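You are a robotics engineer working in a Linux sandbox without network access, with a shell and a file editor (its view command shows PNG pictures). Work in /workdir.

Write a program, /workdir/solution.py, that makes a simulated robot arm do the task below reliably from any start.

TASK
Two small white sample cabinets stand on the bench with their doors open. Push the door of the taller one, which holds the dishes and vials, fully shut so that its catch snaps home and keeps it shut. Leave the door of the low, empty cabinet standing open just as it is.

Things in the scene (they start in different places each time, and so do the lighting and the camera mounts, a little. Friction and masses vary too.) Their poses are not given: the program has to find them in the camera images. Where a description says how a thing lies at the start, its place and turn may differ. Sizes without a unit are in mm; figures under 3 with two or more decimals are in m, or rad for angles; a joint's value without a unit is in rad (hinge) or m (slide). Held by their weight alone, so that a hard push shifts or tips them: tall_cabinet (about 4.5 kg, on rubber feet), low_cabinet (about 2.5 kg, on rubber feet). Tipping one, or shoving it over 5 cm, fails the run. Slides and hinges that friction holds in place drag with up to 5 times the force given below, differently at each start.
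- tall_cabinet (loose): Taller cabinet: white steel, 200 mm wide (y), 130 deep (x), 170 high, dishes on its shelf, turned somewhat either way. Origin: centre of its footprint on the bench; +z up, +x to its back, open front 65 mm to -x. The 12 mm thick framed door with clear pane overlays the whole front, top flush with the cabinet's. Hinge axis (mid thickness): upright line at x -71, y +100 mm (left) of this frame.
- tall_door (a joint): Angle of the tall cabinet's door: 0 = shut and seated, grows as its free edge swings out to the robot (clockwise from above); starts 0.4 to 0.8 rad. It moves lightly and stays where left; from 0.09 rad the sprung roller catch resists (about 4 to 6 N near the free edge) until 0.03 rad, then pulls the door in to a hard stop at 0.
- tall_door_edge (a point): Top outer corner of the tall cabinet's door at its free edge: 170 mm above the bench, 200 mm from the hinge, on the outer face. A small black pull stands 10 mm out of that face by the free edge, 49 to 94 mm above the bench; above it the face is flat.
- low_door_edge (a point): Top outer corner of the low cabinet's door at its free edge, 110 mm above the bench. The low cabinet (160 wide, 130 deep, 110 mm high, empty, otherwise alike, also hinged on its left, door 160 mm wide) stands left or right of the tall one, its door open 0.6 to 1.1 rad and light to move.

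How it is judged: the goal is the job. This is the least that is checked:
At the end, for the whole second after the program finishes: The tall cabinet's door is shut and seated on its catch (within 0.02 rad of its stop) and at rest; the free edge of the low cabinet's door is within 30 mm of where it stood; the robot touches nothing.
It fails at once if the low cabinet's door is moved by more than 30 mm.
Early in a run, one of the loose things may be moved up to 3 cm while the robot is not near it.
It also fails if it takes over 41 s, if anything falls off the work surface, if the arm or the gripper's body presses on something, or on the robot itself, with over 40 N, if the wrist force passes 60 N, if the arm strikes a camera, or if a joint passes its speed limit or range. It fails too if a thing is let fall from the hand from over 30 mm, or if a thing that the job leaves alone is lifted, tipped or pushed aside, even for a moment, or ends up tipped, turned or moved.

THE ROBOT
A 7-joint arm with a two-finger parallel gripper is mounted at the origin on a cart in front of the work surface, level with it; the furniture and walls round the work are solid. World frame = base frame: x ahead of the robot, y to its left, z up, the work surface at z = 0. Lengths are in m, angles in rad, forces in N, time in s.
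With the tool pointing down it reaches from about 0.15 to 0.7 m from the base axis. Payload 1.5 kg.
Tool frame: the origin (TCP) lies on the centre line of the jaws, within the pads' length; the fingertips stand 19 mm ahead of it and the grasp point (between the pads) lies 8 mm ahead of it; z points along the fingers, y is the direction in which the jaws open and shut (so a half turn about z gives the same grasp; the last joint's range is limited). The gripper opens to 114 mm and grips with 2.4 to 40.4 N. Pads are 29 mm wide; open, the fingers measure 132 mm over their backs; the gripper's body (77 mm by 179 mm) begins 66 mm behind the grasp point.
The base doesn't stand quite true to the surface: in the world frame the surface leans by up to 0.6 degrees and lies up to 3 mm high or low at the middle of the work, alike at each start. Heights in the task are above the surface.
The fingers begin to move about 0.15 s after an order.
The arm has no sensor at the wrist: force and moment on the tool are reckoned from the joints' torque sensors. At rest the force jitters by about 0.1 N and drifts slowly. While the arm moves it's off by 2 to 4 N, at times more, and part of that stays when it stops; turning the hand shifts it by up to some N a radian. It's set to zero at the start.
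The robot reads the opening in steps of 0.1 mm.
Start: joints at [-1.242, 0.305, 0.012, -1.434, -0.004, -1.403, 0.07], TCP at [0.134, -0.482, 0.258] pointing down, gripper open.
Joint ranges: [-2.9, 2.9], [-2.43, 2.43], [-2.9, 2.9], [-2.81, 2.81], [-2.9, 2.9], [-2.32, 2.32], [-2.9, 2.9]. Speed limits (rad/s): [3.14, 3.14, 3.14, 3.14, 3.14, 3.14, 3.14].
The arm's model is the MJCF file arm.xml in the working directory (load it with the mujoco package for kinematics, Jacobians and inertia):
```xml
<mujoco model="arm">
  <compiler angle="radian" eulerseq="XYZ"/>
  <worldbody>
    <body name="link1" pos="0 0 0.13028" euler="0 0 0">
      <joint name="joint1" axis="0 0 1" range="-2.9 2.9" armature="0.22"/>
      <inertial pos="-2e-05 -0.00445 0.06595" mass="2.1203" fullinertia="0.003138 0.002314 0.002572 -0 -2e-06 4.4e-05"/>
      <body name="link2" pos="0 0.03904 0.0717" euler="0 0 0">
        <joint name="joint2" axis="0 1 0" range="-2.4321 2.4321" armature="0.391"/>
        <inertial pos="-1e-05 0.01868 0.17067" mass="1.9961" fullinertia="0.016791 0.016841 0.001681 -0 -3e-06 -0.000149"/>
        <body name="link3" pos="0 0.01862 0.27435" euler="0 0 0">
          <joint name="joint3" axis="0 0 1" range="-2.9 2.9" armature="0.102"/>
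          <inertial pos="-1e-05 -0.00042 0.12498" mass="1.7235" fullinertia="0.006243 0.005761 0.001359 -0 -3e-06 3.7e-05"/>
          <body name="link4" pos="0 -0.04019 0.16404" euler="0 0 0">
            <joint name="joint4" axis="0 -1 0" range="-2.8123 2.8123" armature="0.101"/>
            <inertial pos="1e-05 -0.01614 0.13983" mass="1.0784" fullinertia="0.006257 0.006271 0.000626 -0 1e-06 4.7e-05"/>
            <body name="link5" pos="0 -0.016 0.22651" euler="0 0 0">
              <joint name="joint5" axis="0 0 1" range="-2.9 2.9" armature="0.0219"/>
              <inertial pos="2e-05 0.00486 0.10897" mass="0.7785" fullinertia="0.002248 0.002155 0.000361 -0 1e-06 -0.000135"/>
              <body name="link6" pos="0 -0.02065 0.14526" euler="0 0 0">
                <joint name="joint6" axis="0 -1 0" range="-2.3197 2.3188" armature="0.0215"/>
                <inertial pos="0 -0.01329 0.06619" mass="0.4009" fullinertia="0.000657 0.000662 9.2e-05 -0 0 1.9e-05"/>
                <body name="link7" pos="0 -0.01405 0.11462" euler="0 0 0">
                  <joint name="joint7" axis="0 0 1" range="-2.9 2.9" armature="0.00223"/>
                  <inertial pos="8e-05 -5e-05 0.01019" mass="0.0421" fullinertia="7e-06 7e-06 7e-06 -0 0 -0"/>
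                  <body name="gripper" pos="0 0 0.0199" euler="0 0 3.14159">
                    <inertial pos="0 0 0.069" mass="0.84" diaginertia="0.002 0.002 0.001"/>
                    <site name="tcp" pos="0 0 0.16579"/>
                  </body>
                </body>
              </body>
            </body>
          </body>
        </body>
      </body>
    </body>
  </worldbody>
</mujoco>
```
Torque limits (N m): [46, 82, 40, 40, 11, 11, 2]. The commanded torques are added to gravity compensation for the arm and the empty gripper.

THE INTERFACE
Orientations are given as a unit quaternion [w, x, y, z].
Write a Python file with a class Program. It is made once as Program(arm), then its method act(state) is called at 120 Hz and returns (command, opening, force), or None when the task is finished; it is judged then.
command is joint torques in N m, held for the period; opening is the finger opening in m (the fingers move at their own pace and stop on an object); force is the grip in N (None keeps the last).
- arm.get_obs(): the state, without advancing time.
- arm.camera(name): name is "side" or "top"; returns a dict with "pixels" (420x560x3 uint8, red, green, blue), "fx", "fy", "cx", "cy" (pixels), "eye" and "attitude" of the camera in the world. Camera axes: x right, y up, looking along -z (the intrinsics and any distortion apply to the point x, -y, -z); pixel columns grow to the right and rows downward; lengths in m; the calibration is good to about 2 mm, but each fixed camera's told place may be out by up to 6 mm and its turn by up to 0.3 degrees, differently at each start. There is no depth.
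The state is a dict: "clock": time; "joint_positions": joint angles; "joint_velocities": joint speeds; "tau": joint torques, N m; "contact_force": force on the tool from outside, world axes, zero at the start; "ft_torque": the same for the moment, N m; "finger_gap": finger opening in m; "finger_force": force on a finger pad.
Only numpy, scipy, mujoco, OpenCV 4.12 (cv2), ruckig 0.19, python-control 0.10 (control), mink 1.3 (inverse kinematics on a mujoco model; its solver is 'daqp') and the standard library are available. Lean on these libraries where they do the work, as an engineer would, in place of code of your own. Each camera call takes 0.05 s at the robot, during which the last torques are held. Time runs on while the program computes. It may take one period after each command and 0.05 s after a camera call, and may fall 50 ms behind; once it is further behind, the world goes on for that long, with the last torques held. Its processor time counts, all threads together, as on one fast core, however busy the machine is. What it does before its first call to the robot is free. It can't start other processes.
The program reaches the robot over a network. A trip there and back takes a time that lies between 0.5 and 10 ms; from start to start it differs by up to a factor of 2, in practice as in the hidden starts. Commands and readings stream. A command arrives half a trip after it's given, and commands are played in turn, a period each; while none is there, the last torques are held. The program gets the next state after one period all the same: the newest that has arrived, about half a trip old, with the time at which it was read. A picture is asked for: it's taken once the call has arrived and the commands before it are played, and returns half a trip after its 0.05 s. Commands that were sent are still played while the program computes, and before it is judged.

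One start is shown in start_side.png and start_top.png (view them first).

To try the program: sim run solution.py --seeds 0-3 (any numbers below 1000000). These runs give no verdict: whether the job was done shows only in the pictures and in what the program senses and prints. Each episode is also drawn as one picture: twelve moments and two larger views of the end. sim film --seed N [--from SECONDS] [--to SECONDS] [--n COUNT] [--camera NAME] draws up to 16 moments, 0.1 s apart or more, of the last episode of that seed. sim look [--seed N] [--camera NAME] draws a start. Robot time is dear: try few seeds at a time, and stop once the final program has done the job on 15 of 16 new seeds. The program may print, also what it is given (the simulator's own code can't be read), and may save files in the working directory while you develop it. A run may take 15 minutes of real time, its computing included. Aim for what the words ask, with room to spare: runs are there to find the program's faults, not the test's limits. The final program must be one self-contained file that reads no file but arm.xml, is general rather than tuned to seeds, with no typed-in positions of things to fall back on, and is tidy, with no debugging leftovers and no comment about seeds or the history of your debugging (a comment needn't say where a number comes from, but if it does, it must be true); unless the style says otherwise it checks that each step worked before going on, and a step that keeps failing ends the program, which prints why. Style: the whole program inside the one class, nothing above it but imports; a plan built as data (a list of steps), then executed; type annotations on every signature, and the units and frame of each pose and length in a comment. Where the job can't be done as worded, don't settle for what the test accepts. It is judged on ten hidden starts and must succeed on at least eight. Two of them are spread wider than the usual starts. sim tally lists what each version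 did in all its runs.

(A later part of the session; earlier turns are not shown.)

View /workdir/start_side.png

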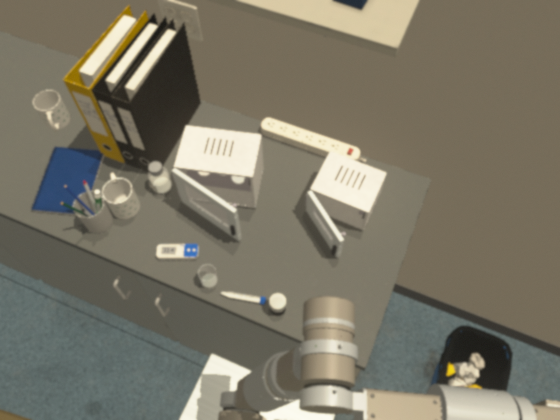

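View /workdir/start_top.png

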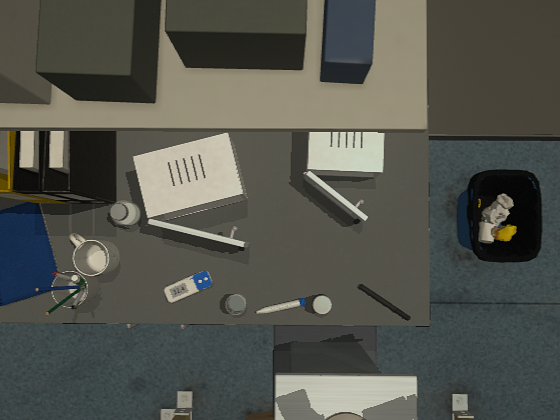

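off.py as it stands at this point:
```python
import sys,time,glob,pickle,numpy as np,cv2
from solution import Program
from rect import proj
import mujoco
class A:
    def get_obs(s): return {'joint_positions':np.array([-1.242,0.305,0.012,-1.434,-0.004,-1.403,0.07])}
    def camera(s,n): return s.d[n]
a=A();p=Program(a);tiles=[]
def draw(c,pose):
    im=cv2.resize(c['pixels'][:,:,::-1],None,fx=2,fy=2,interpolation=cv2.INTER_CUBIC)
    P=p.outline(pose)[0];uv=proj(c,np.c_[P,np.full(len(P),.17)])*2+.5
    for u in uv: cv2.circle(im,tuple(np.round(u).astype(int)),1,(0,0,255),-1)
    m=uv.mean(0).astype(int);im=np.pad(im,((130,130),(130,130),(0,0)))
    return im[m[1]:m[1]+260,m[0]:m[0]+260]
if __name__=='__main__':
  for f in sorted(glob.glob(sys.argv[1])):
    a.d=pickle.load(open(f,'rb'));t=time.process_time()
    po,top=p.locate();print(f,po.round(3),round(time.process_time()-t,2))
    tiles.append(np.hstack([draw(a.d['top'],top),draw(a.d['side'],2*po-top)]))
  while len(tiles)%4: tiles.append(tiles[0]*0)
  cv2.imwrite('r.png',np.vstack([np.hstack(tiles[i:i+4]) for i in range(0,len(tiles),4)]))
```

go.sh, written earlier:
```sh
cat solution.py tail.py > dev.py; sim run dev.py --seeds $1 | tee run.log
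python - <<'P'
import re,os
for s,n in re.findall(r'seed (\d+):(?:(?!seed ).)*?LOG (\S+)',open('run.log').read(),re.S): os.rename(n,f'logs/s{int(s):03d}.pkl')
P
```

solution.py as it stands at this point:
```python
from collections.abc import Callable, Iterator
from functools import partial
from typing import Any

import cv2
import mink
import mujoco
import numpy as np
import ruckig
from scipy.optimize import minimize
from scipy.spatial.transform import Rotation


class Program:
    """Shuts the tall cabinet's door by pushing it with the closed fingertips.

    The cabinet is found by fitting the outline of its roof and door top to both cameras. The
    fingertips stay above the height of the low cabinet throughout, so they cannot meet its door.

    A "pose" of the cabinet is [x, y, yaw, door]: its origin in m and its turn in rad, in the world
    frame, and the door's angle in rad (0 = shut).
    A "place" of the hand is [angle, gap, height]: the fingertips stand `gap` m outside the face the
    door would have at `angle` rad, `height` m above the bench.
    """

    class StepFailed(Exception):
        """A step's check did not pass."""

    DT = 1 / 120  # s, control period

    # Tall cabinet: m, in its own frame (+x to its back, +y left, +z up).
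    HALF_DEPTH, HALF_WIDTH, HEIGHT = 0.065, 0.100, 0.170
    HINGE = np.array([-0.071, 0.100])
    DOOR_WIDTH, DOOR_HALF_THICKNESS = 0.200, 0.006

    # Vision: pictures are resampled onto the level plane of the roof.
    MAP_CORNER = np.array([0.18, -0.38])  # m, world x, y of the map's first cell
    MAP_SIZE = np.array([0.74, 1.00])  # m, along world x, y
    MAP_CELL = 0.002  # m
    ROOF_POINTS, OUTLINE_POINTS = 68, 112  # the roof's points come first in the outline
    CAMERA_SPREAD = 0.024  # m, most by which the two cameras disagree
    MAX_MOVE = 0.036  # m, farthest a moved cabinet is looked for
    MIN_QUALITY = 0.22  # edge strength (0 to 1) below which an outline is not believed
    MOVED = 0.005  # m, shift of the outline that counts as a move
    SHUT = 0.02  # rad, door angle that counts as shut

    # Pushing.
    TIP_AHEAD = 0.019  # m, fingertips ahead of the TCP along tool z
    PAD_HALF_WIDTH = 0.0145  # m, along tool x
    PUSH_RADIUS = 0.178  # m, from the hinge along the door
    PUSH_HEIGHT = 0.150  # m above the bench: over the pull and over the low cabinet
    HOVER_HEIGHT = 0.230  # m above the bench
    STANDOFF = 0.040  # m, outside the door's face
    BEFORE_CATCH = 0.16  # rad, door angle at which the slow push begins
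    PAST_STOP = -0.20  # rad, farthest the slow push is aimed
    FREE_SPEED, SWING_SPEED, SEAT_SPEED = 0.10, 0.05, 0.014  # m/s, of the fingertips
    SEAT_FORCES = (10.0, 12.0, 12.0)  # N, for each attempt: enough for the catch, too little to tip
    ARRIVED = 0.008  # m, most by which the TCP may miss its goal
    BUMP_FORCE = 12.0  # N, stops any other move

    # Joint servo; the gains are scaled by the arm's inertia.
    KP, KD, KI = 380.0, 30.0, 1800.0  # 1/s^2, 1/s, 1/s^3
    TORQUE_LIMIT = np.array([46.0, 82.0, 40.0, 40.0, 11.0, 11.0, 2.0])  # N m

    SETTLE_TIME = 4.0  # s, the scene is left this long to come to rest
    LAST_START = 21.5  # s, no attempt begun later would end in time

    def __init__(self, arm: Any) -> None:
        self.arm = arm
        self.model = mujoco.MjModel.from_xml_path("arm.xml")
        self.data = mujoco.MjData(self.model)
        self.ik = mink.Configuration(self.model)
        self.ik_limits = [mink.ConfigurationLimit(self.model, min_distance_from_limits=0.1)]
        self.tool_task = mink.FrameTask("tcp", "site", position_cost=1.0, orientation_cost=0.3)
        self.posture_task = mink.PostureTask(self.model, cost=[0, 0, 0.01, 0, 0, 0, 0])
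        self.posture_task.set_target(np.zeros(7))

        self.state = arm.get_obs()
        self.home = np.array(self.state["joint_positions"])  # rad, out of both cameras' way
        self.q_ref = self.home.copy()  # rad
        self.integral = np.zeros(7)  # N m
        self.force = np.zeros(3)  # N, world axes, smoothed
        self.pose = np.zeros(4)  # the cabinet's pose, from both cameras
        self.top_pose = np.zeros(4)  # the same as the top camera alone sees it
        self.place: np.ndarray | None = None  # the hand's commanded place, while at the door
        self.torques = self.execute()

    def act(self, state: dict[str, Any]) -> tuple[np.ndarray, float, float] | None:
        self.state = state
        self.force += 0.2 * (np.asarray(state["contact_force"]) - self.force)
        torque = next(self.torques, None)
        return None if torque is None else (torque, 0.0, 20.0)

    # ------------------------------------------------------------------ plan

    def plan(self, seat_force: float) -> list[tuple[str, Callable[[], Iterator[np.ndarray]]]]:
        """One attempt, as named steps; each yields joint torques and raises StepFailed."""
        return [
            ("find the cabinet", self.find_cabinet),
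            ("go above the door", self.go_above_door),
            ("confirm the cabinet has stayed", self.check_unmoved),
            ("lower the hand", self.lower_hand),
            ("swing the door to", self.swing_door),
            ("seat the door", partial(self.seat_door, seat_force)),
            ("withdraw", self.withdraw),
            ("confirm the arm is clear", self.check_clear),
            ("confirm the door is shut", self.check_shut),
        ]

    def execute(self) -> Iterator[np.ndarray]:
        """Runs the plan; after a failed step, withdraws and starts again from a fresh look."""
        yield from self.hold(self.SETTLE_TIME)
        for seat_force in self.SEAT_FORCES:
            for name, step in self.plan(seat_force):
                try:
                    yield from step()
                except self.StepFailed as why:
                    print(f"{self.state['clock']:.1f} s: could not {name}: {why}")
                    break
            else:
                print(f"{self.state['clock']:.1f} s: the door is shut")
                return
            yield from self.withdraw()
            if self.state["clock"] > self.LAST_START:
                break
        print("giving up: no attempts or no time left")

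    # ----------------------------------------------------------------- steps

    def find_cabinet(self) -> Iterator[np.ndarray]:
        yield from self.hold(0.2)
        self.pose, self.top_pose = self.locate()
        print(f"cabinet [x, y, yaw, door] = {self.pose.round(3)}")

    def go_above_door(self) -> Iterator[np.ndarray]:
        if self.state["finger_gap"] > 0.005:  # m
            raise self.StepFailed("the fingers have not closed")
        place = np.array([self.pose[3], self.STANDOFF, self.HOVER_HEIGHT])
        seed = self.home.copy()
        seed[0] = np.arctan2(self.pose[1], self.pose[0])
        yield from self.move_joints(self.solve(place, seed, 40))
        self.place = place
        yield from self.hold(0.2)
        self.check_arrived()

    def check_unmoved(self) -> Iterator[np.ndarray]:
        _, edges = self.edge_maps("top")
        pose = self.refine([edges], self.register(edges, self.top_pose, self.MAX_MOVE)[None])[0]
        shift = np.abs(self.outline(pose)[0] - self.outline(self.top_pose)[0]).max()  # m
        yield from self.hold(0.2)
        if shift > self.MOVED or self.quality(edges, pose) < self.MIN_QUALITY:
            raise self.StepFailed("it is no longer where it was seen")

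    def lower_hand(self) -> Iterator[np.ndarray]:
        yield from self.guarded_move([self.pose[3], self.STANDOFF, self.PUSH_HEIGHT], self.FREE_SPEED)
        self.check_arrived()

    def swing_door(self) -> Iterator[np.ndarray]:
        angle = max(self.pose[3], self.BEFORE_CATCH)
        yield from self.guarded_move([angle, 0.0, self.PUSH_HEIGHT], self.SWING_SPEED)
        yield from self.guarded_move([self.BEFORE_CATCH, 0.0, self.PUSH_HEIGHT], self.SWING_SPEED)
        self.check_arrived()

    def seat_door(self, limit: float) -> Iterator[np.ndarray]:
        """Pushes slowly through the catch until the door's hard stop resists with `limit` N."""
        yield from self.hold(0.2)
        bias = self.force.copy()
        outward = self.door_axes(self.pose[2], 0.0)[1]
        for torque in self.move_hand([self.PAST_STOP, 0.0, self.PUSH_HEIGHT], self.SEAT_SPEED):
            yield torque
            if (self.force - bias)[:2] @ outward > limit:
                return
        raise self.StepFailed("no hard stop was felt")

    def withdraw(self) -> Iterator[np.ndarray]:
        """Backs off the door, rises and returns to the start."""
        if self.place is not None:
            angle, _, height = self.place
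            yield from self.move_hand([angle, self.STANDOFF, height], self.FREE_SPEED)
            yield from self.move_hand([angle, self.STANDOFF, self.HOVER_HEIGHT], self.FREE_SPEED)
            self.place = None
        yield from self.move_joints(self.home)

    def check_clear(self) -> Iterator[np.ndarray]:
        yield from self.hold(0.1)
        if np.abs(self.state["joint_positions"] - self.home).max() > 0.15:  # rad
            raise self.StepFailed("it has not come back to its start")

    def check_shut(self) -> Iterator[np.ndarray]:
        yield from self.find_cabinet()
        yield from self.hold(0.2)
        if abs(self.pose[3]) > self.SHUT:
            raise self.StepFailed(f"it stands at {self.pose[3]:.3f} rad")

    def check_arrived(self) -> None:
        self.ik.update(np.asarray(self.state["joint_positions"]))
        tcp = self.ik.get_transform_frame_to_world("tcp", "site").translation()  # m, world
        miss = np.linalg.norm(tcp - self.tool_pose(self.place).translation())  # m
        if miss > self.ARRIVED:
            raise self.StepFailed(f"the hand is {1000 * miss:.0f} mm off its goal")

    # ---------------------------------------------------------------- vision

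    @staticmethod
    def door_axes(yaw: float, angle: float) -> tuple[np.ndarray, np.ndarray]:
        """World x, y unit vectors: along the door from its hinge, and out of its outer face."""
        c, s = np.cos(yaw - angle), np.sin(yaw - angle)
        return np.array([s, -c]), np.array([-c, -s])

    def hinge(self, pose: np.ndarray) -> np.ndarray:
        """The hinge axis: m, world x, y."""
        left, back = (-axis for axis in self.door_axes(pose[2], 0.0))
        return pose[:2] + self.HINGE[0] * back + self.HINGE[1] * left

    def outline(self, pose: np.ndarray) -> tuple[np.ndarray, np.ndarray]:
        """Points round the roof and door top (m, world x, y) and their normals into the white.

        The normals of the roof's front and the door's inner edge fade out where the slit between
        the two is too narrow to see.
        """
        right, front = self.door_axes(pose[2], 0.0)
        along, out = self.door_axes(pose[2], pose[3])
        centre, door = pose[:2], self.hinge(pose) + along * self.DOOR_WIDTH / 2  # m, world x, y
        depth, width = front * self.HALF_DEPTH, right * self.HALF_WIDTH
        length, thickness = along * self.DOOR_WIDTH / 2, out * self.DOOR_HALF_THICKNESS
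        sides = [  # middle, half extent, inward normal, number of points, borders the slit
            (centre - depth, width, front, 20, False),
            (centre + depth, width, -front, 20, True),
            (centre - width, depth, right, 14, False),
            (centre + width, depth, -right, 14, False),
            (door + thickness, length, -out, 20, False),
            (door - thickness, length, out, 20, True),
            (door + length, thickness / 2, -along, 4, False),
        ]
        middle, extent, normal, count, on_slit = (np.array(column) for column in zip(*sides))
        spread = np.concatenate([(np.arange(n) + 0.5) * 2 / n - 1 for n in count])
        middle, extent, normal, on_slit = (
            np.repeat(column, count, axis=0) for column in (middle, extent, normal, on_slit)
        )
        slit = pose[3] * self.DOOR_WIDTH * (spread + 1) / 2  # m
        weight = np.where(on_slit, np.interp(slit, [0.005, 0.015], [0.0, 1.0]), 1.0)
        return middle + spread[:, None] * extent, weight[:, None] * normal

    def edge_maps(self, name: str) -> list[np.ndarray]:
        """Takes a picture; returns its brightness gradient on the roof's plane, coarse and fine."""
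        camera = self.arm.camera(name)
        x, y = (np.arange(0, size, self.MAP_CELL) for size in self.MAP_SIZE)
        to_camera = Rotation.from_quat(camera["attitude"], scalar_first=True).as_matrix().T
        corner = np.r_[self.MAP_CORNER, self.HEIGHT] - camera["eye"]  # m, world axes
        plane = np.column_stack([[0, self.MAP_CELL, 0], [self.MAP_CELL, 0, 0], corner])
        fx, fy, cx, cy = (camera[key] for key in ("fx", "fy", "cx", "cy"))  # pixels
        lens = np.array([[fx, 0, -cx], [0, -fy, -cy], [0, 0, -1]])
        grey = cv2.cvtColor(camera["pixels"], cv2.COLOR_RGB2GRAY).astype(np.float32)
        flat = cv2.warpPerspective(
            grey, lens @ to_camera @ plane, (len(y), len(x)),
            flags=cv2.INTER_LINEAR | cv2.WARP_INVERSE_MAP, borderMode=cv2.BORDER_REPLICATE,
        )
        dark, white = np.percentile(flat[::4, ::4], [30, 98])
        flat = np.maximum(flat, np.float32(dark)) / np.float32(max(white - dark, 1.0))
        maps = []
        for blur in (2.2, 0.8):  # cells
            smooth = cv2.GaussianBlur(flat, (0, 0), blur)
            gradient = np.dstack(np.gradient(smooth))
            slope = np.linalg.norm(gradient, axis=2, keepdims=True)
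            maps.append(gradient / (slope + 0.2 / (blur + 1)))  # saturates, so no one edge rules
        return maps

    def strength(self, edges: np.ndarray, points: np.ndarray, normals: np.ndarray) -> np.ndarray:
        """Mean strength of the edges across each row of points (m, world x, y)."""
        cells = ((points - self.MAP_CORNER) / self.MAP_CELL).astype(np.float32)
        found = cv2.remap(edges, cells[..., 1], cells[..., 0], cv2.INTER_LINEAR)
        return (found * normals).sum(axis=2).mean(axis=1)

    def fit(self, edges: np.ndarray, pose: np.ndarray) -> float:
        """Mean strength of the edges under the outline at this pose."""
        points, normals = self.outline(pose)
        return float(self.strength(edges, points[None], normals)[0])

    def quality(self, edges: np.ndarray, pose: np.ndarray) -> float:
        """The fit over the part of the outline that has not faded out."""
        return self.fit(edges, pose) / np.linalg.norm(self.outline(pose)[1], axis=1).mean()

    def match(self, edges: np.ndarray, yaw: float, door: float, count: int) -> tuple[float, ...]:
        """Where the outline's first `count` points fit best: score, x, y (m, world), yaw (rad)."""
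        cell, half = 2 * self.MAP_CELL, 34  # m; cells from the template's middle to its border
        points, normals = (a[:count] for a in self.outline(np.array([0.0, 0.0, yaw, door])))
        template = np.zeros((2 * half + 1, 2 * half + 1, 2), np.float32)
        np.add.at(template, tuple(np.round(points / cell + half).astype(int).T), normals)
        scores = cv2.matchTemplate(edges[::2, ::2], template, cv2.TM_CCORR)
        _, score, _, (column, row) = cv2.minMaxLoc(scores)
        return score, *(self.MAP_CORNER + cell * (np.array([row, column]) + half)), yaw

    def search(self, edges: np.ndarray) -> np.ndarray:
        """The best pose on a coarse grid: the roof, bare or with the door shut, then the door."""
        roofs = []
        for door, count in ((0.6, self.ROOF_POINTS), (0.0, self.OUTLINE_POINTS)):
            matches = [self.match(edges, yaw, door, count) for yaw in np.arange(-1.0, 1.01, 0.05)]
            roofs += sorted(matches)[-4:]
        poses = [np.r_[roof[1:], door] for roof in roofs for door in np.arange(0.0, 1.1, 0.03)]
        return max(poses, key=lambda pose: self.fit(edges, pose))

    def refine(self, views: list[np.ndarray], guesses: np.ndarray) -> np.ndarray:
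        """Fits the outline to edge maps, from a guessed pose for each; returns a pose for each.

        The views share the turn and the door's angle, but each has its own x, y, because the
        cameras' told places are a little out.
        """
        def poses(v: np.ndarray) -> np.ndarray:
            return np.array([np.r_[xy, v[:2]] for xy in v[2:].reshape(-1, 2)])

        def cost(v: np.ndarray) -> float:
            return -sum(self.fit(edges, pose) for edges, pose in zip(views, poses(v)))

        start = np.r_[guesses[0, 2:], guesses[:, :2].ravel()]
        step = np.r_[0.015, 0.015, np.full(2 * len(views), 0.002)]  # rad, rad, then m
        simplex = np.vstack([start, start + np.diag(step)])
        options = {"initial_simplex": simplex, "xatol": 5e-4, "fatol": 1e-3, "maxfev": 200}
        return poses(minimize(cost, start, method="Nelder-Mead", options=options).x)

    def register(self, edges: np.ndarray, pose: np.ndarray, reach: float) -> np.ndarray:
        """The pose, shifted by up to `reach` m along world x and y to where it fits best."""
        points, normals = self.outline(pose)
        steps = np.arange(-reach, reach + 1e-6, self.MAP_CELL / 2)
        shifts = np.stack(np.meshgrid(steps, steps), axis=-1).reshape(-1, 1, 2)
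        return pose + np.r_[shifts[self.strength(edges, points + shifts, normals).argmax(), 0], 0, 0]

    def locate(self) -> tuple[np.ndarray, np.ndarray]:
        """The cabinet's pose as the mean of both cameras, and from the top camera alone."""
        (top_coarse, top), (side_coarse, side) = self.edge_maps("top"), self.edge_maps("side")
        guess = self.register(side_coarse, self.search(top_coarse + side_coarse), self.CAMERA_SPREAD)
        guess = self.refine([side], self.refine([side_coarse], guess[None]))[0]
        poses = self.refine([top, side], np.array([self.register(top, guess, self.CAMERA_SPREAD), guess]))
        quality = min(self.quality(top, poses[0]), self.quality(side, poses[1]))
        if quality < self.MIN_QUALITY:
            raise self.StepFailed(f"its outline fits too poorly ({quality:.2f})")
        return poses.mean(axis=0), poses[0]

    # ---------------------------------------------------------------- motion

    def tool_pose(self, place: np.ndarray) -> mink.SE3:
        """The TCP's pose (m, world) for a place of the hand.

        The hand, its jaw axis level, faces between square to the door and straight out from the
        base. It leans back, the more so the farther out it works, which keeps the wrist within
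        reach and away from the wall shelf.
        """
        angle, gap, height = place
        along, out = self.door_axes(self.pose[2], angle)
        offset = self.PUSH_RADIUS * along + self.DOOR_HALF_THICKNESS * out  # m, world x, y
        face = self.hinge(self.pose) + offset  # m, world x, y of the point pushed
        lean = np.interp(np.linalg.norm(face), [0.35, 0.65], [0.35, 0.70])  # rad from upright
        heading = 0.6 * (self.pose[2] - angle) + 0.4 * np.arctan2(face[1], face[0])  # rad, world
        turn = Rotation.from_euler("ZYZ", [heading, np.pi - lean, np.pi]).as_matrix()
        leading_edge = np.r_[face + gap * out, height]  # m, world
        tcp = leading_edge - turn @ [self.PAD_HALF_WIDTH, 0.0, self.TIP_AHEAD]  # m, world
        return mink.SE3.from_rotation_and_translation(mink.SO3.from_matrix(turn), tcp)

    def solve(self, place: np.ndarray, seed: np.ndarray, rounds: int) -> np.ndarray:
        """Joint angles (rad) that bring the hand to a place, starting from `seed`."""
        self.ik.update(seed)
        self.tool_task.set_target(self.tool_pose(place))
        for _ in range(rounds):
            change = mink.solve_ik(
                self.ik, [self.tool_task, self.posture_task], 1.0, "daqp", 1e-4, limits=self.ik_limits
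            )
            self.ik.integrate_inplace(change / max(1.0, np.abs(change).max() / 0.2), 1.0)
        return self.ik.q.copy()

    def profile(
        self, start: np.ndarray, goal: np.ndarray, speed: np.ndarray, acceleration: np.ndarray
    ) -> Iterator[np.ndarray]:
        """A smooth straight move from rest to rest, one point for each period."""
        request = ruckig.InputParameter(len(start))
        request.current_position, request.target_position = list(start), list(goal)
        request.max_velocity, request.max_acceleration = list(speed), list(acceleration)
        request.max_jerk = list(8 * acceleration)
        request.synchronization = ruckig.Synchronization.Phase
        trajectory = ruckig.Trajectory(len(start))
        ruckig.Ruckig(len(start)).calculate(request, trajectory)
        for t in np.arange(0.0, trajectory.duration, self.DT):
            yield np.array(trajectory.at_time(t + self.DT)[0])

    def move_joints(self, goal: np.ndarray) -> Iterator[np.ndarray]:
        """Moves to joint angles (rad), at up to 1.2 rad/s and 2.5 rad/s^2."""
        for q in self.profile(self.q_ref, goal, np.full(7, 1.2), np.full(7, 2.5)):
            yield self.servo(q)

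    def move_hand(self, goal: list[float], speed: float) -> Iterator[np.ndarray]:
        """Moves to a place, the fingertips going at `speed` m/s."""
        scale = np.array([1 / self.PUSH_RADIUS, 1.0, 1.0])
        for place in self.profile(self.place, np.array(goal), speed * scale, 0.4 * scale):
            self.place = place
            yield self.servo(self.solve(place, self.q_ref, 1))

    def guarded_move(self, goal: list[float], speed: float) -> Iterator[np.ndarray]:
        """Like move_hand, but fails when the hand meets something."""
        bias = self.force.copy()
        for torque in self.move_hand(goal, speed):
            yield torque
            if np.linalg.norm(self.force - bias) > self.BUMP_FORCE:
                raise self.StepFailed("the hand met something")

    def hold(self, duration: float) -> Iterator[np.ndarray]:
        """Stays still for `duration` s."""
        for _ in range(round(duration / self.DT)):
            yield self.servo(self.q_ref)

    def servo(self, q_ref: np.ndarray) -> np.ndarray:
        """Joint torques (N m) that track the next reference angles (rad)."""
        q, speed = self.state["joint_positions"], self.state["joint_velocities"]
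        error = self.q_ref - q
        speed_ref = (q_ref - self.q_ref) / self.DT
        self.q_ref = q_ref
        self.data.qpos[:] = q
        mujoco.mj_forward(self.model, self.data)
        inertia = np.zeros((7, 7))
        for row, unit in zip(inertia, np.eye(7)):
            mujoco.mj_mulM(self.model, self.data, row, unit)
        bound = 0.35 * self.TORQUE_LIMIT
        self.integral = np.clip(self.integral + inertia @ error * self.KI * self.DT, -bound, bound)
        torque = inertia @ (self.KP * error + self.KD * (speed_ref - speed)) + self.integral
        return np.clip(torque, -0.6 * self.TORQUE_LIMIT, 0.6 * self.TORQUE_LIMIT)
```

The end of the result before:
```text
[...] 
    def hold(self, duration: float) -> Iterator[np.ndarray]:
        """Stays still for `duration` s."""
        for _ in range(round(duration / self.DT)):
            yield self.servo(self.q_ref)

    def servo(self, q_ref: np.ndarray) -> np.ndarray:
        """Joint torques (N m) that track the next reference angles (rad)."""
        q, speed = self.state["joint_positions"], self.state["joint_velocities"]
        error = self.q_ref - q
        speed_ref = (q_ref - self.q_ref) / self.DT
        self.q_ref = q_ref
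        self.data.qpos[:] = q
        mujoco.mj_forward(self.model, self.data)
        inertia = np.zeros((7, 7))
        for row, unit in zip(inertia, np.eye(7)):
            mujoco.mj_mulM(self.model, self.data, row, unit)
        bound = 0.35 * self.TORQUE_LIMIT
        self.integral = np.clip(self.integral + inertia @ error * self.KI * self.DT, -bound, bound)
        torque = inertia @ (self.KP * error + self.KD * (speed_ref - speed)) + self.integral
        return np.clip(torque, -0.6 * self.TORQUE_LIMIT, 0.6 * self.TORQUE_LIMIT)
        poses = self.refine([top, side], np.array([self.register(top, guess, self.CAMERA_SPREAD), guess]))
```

```bash
cd /workdir; python - <<'E'
s=open('solution.py').read()
s=s.replace('''        poses = self.refine([top, side], np.array([self.register(top, guess, self.CAMERA_SPREAD), guess]))
''','''        top_guess = self.register(top, guess, self.CAMERA_SPREAD)
        poses = self.refine([top, side], np.array([top_guess, guess]))
''')
s=s.replace("# s, no attempt begun later would end in time","# s, an attempt begun later might not end in time")
open('solution.py','w').write(s)
E
cat > ov.py <<'E'
import re,sys,subprocess,cv2,numpy as np
T=[]
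for s,f in re.findall(r'seed (\d+) drawn, picture: (\S+)',open(sys.argv[1]).read()):
    l=subprocess.run(f'sim look --seed {s} --camera top',shell=True,capture_output=True,text=True).stdout.split()[-1]
    A=cv2.resize(cv2.imread(l),(600,450),interpolation=cv2.INTER_CUBIC);B=cv2.imread(f)[-450:,:600]
    a,b=A[120:360,90:490,1].astype(float),B[120:360,90:490,1].astype(float);a*=b.mean()/a.mean()
    t=cv2.resize(np.dstack([b,b,a]).clip(0,255).astype('u1'),None,fx=1.3,fy=1.3);cv2.putText(t,s,(4,18),0,.7,(0,255,255),2);T.append(t)
cv2.imwrite('r.png',np.vstack([np.hstack(T[i:i+4]) for i in range(0,len(T),4)]))
E
sim run solution.py --seeds 200-207 > a.log; grep -v drawn a.log; python ov.py a.log
```

View /workdir/r.png

```text
seed 200: ran (20.61 s, 0.42 s of it while the program computed)
  peaks (forces smoothed over 0.04 s; joint_speed as a share of its limit): {'wrist_N': 12.74, 'joint_speed': 0.43}
  printed:
    cabinet [x, y, yaw, door] = [0.666 0.277 0.064 0.722]
    cabinet [x, y, yaw, door] = [0.667 0.277 0.064 0.01 ]
    19.3 s: the door is shut
seed 201: ran (19.78 s, 0.42 s of it while the program computed)
  peaks (forces smoothed over 0.04 s; joint_speed as a share of its limit): {'wrist_N': 12.68, 'joint_speed': 0.44}
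  printed:
    cabinet [x, y, yaw, door] = [0.635 0.264 0.338 0.743]
    cabinet [x, y, yaw, door] = [0.635 0.264 0.334 0.004]
    18.5 s: the door is shut
seed 202: ran (19.49 s, 0.35 s of it while the program computed)
  peaks (forces smoothed over 0.04 s; joint_speed as a share of its limit): {'wrist_N': 13.87, 'joint_speed': 0.43}
  printed:
    cabinet [x, y, yaw, door] = [ 0.584  0.186 -0.415  0.437]
    cabinet [x, y, yaw, door] = [ 0.584  0.186 -0.414  0.002]
    18.2 s: the door is shut
seed 203: ran (21.02 s, 0.34 s of it while the program computed)
  peaks (forces smoothed over 0.04 s; joint_speed as a share of its limit): {'wrist_N': 10.62, 'joint_speed': 0.43}
  printed:
    cabinet [x, y, yaw, door] = [ 0.568  0.253 -0.447  0.754]
    cabinet [x, y, yaw, door] = [ 0.568  0.253 -0.448  0.003]
    19.7 s: the door is shut
seed 204: ran (19.08 s, 0.47 s of it while the program computed)
  peaks (forces smoothed over 0.04 s; joint_speed as a share of its limit): {'wrist_N': 10.28, 'joint_speed': 0.44}
  printed:
    cabinet [x, y, yaw, door] = [0.658 0.16  0.185 0.507]
    cabinet [x, y, yaw, door] = [0.658 0.16  0.182 0.004]
    17.8 s: the door is shut
seed 205: ran (19.8 s, 0.39 s of it while the program computed)
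  peaks (forces smoothed over 0.04 s; joint_speed as a share of its limit): {'wrist_N': 12.13, 'joint_speed': 0.44}
  printed:
    cabinet [x, y, yaw, door] = [0.595 0.226 0.194 0.606]
    cabinet [x, y, yaw, door] = [0.596 0.226 0.191 0.003]
    18.5 s: the door is shut
seed 206: ran (20.67 s, 0.52 s of it while the program computed)
  peaks (forces smoothed over 0.04 s; joint_speed as a share of its limit): {'wrist_N': 16.32, 'joint_speed': 0.43}
  printed:
    cabinet [x, y, yaw, door] = [ 0.594  0.23  -0.026  0.734]
    cabinet [x, y, yaw, door] = [ 0.594  0.23  -0.031 -0.004]
    19.4 s: the door is shut
seed 207: ran (36.67 s, 1.3 s of it while the program computed)
  peaks (forces smoothed over 0.04 s; joint_speed as a share of its limit): {'wrist_N': 16.59, 'joint_speed': 0.45}
  printed:
    cabinet [x, y, yaw, door] = [ 0.621 -0.027  0.072  0.558]
    cabinet [x, y, yaw, door] = [ 0.61  -0.027  0.055  1.076]
    17.8 s: could not confirm the door is shut: it stands at 1.076 rad
    cabinet [x, y, yaw, door] = [ 0.61  -0.028  0.052  1.233]
    cabinet [x, y, yaw, door] = [ 0.61  -0.028  0.053  1.235]
    35.4 s: could not confirm the door is shut: it stands at 1.235 rad
    giving up: no attempts or no time left
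8 run
```

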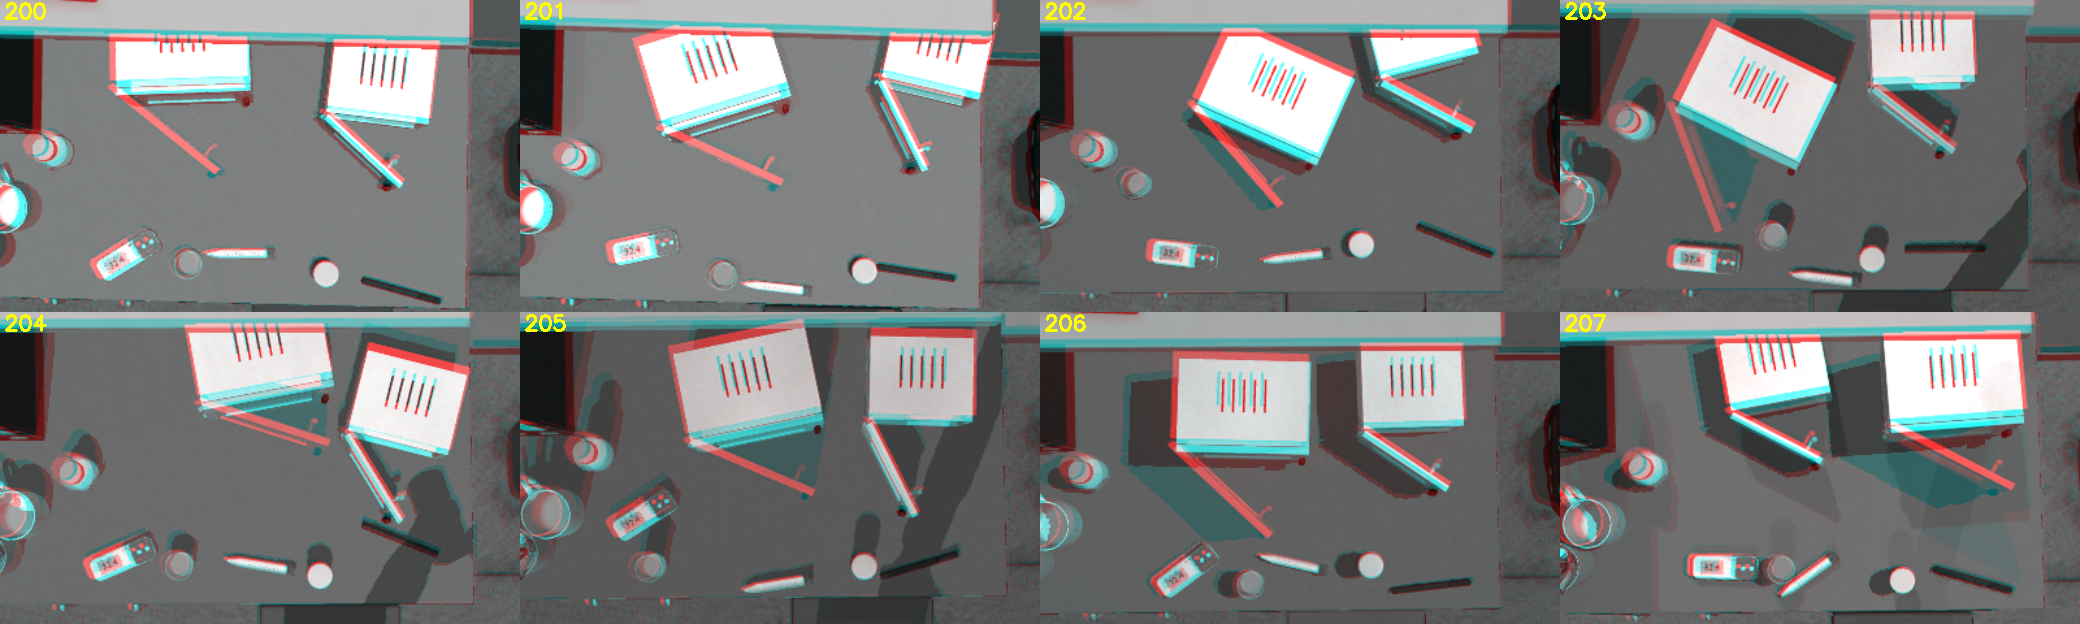

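```bash
cd /workdir; sed -i 's/st\[.contact_force.\],s.place,/st["contact_force"],np.zeros(3) if s.place is None else s.place,/' tail.py; cp tail.py tail0.py; echo "Program.SEAT_FORCES=(10.0,)" >> tail.py; bash go.sh 207 | grep -v LOG; cp tail0.py tail.py
python - <<'E'
import pickle,glob
for f in glob.glob('logs/s*'):
    L,p=pickle.load(open(f,'rb'));k=f[-7:-4]
    pickle.dump({'top':p[-2][2],'side':p[-1][2]},open(f'data/z{k}.pkl','wb'))
    pickle.dump({'top':p[2][2],'side':p[3][2]},open(f'data/s{k}.pkl','wb'))
    if k=='013': pickle.dump({'top':p[5][2],'side':p[6][2]},open(f'data/y{k}.pkl','wb'))
E
python off.py 'data/[yz]*'
```

View /workdir/r.png

```text
seed 207: ran (18.99 s, 0.47 s of it while the program computed)
  peaks (forces smoothed over 0.04 s; joint_speed as a share of its limit): {'wrist_N': 15.45, 'joint_speed': 0.43}
  printed:
    cabinet [x, y, yaw, door] = [ 0.621 -0.027  0.074  0.56 ]
    cabinet [x, y, yaw, door] = [ 0.61  -0.028  0.053  1.228]
    17.7 s: could not confirm the door is shut: it stands at 1.228 rad
    giving up: no attempts or no time left
seed 207 drawn, picture: /workdir/pics/film_39_207.png
1 run
data/y013.pkl [ 0.68  -0.027  0.501  0.104] 0.45
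data/z000.pkl [ 0.592  0.183 -0.311 -0.008] 0.45
data/z001.pkl [0.642 0.016 0.198 0.003] 0.44
data/z013.pkl [ 0.68  -0.027  0.497  0.01 ] 0.43
data/z100.pkl [ 0.663  0.188 -0.222  0.008] 0.45
data/z101.pkl [0.601 0.054 0.213 0.012] 0.43
data/z102.pkl [ 0.602  0.07   0.266 -0.007] 0.44
data/z103.pkl [ 0.666 -0.056 -0.093 -0.002] 0.44
data/z104.pkl [ 0.584  0.18  -0.517 -0.006] 0.44
data/z105.pkl [ 0.641  0.029  0.621 -0.002] 0.44
data/z207.pkl [ 0.61  -0.028  0.053  1.228] 0.51
```

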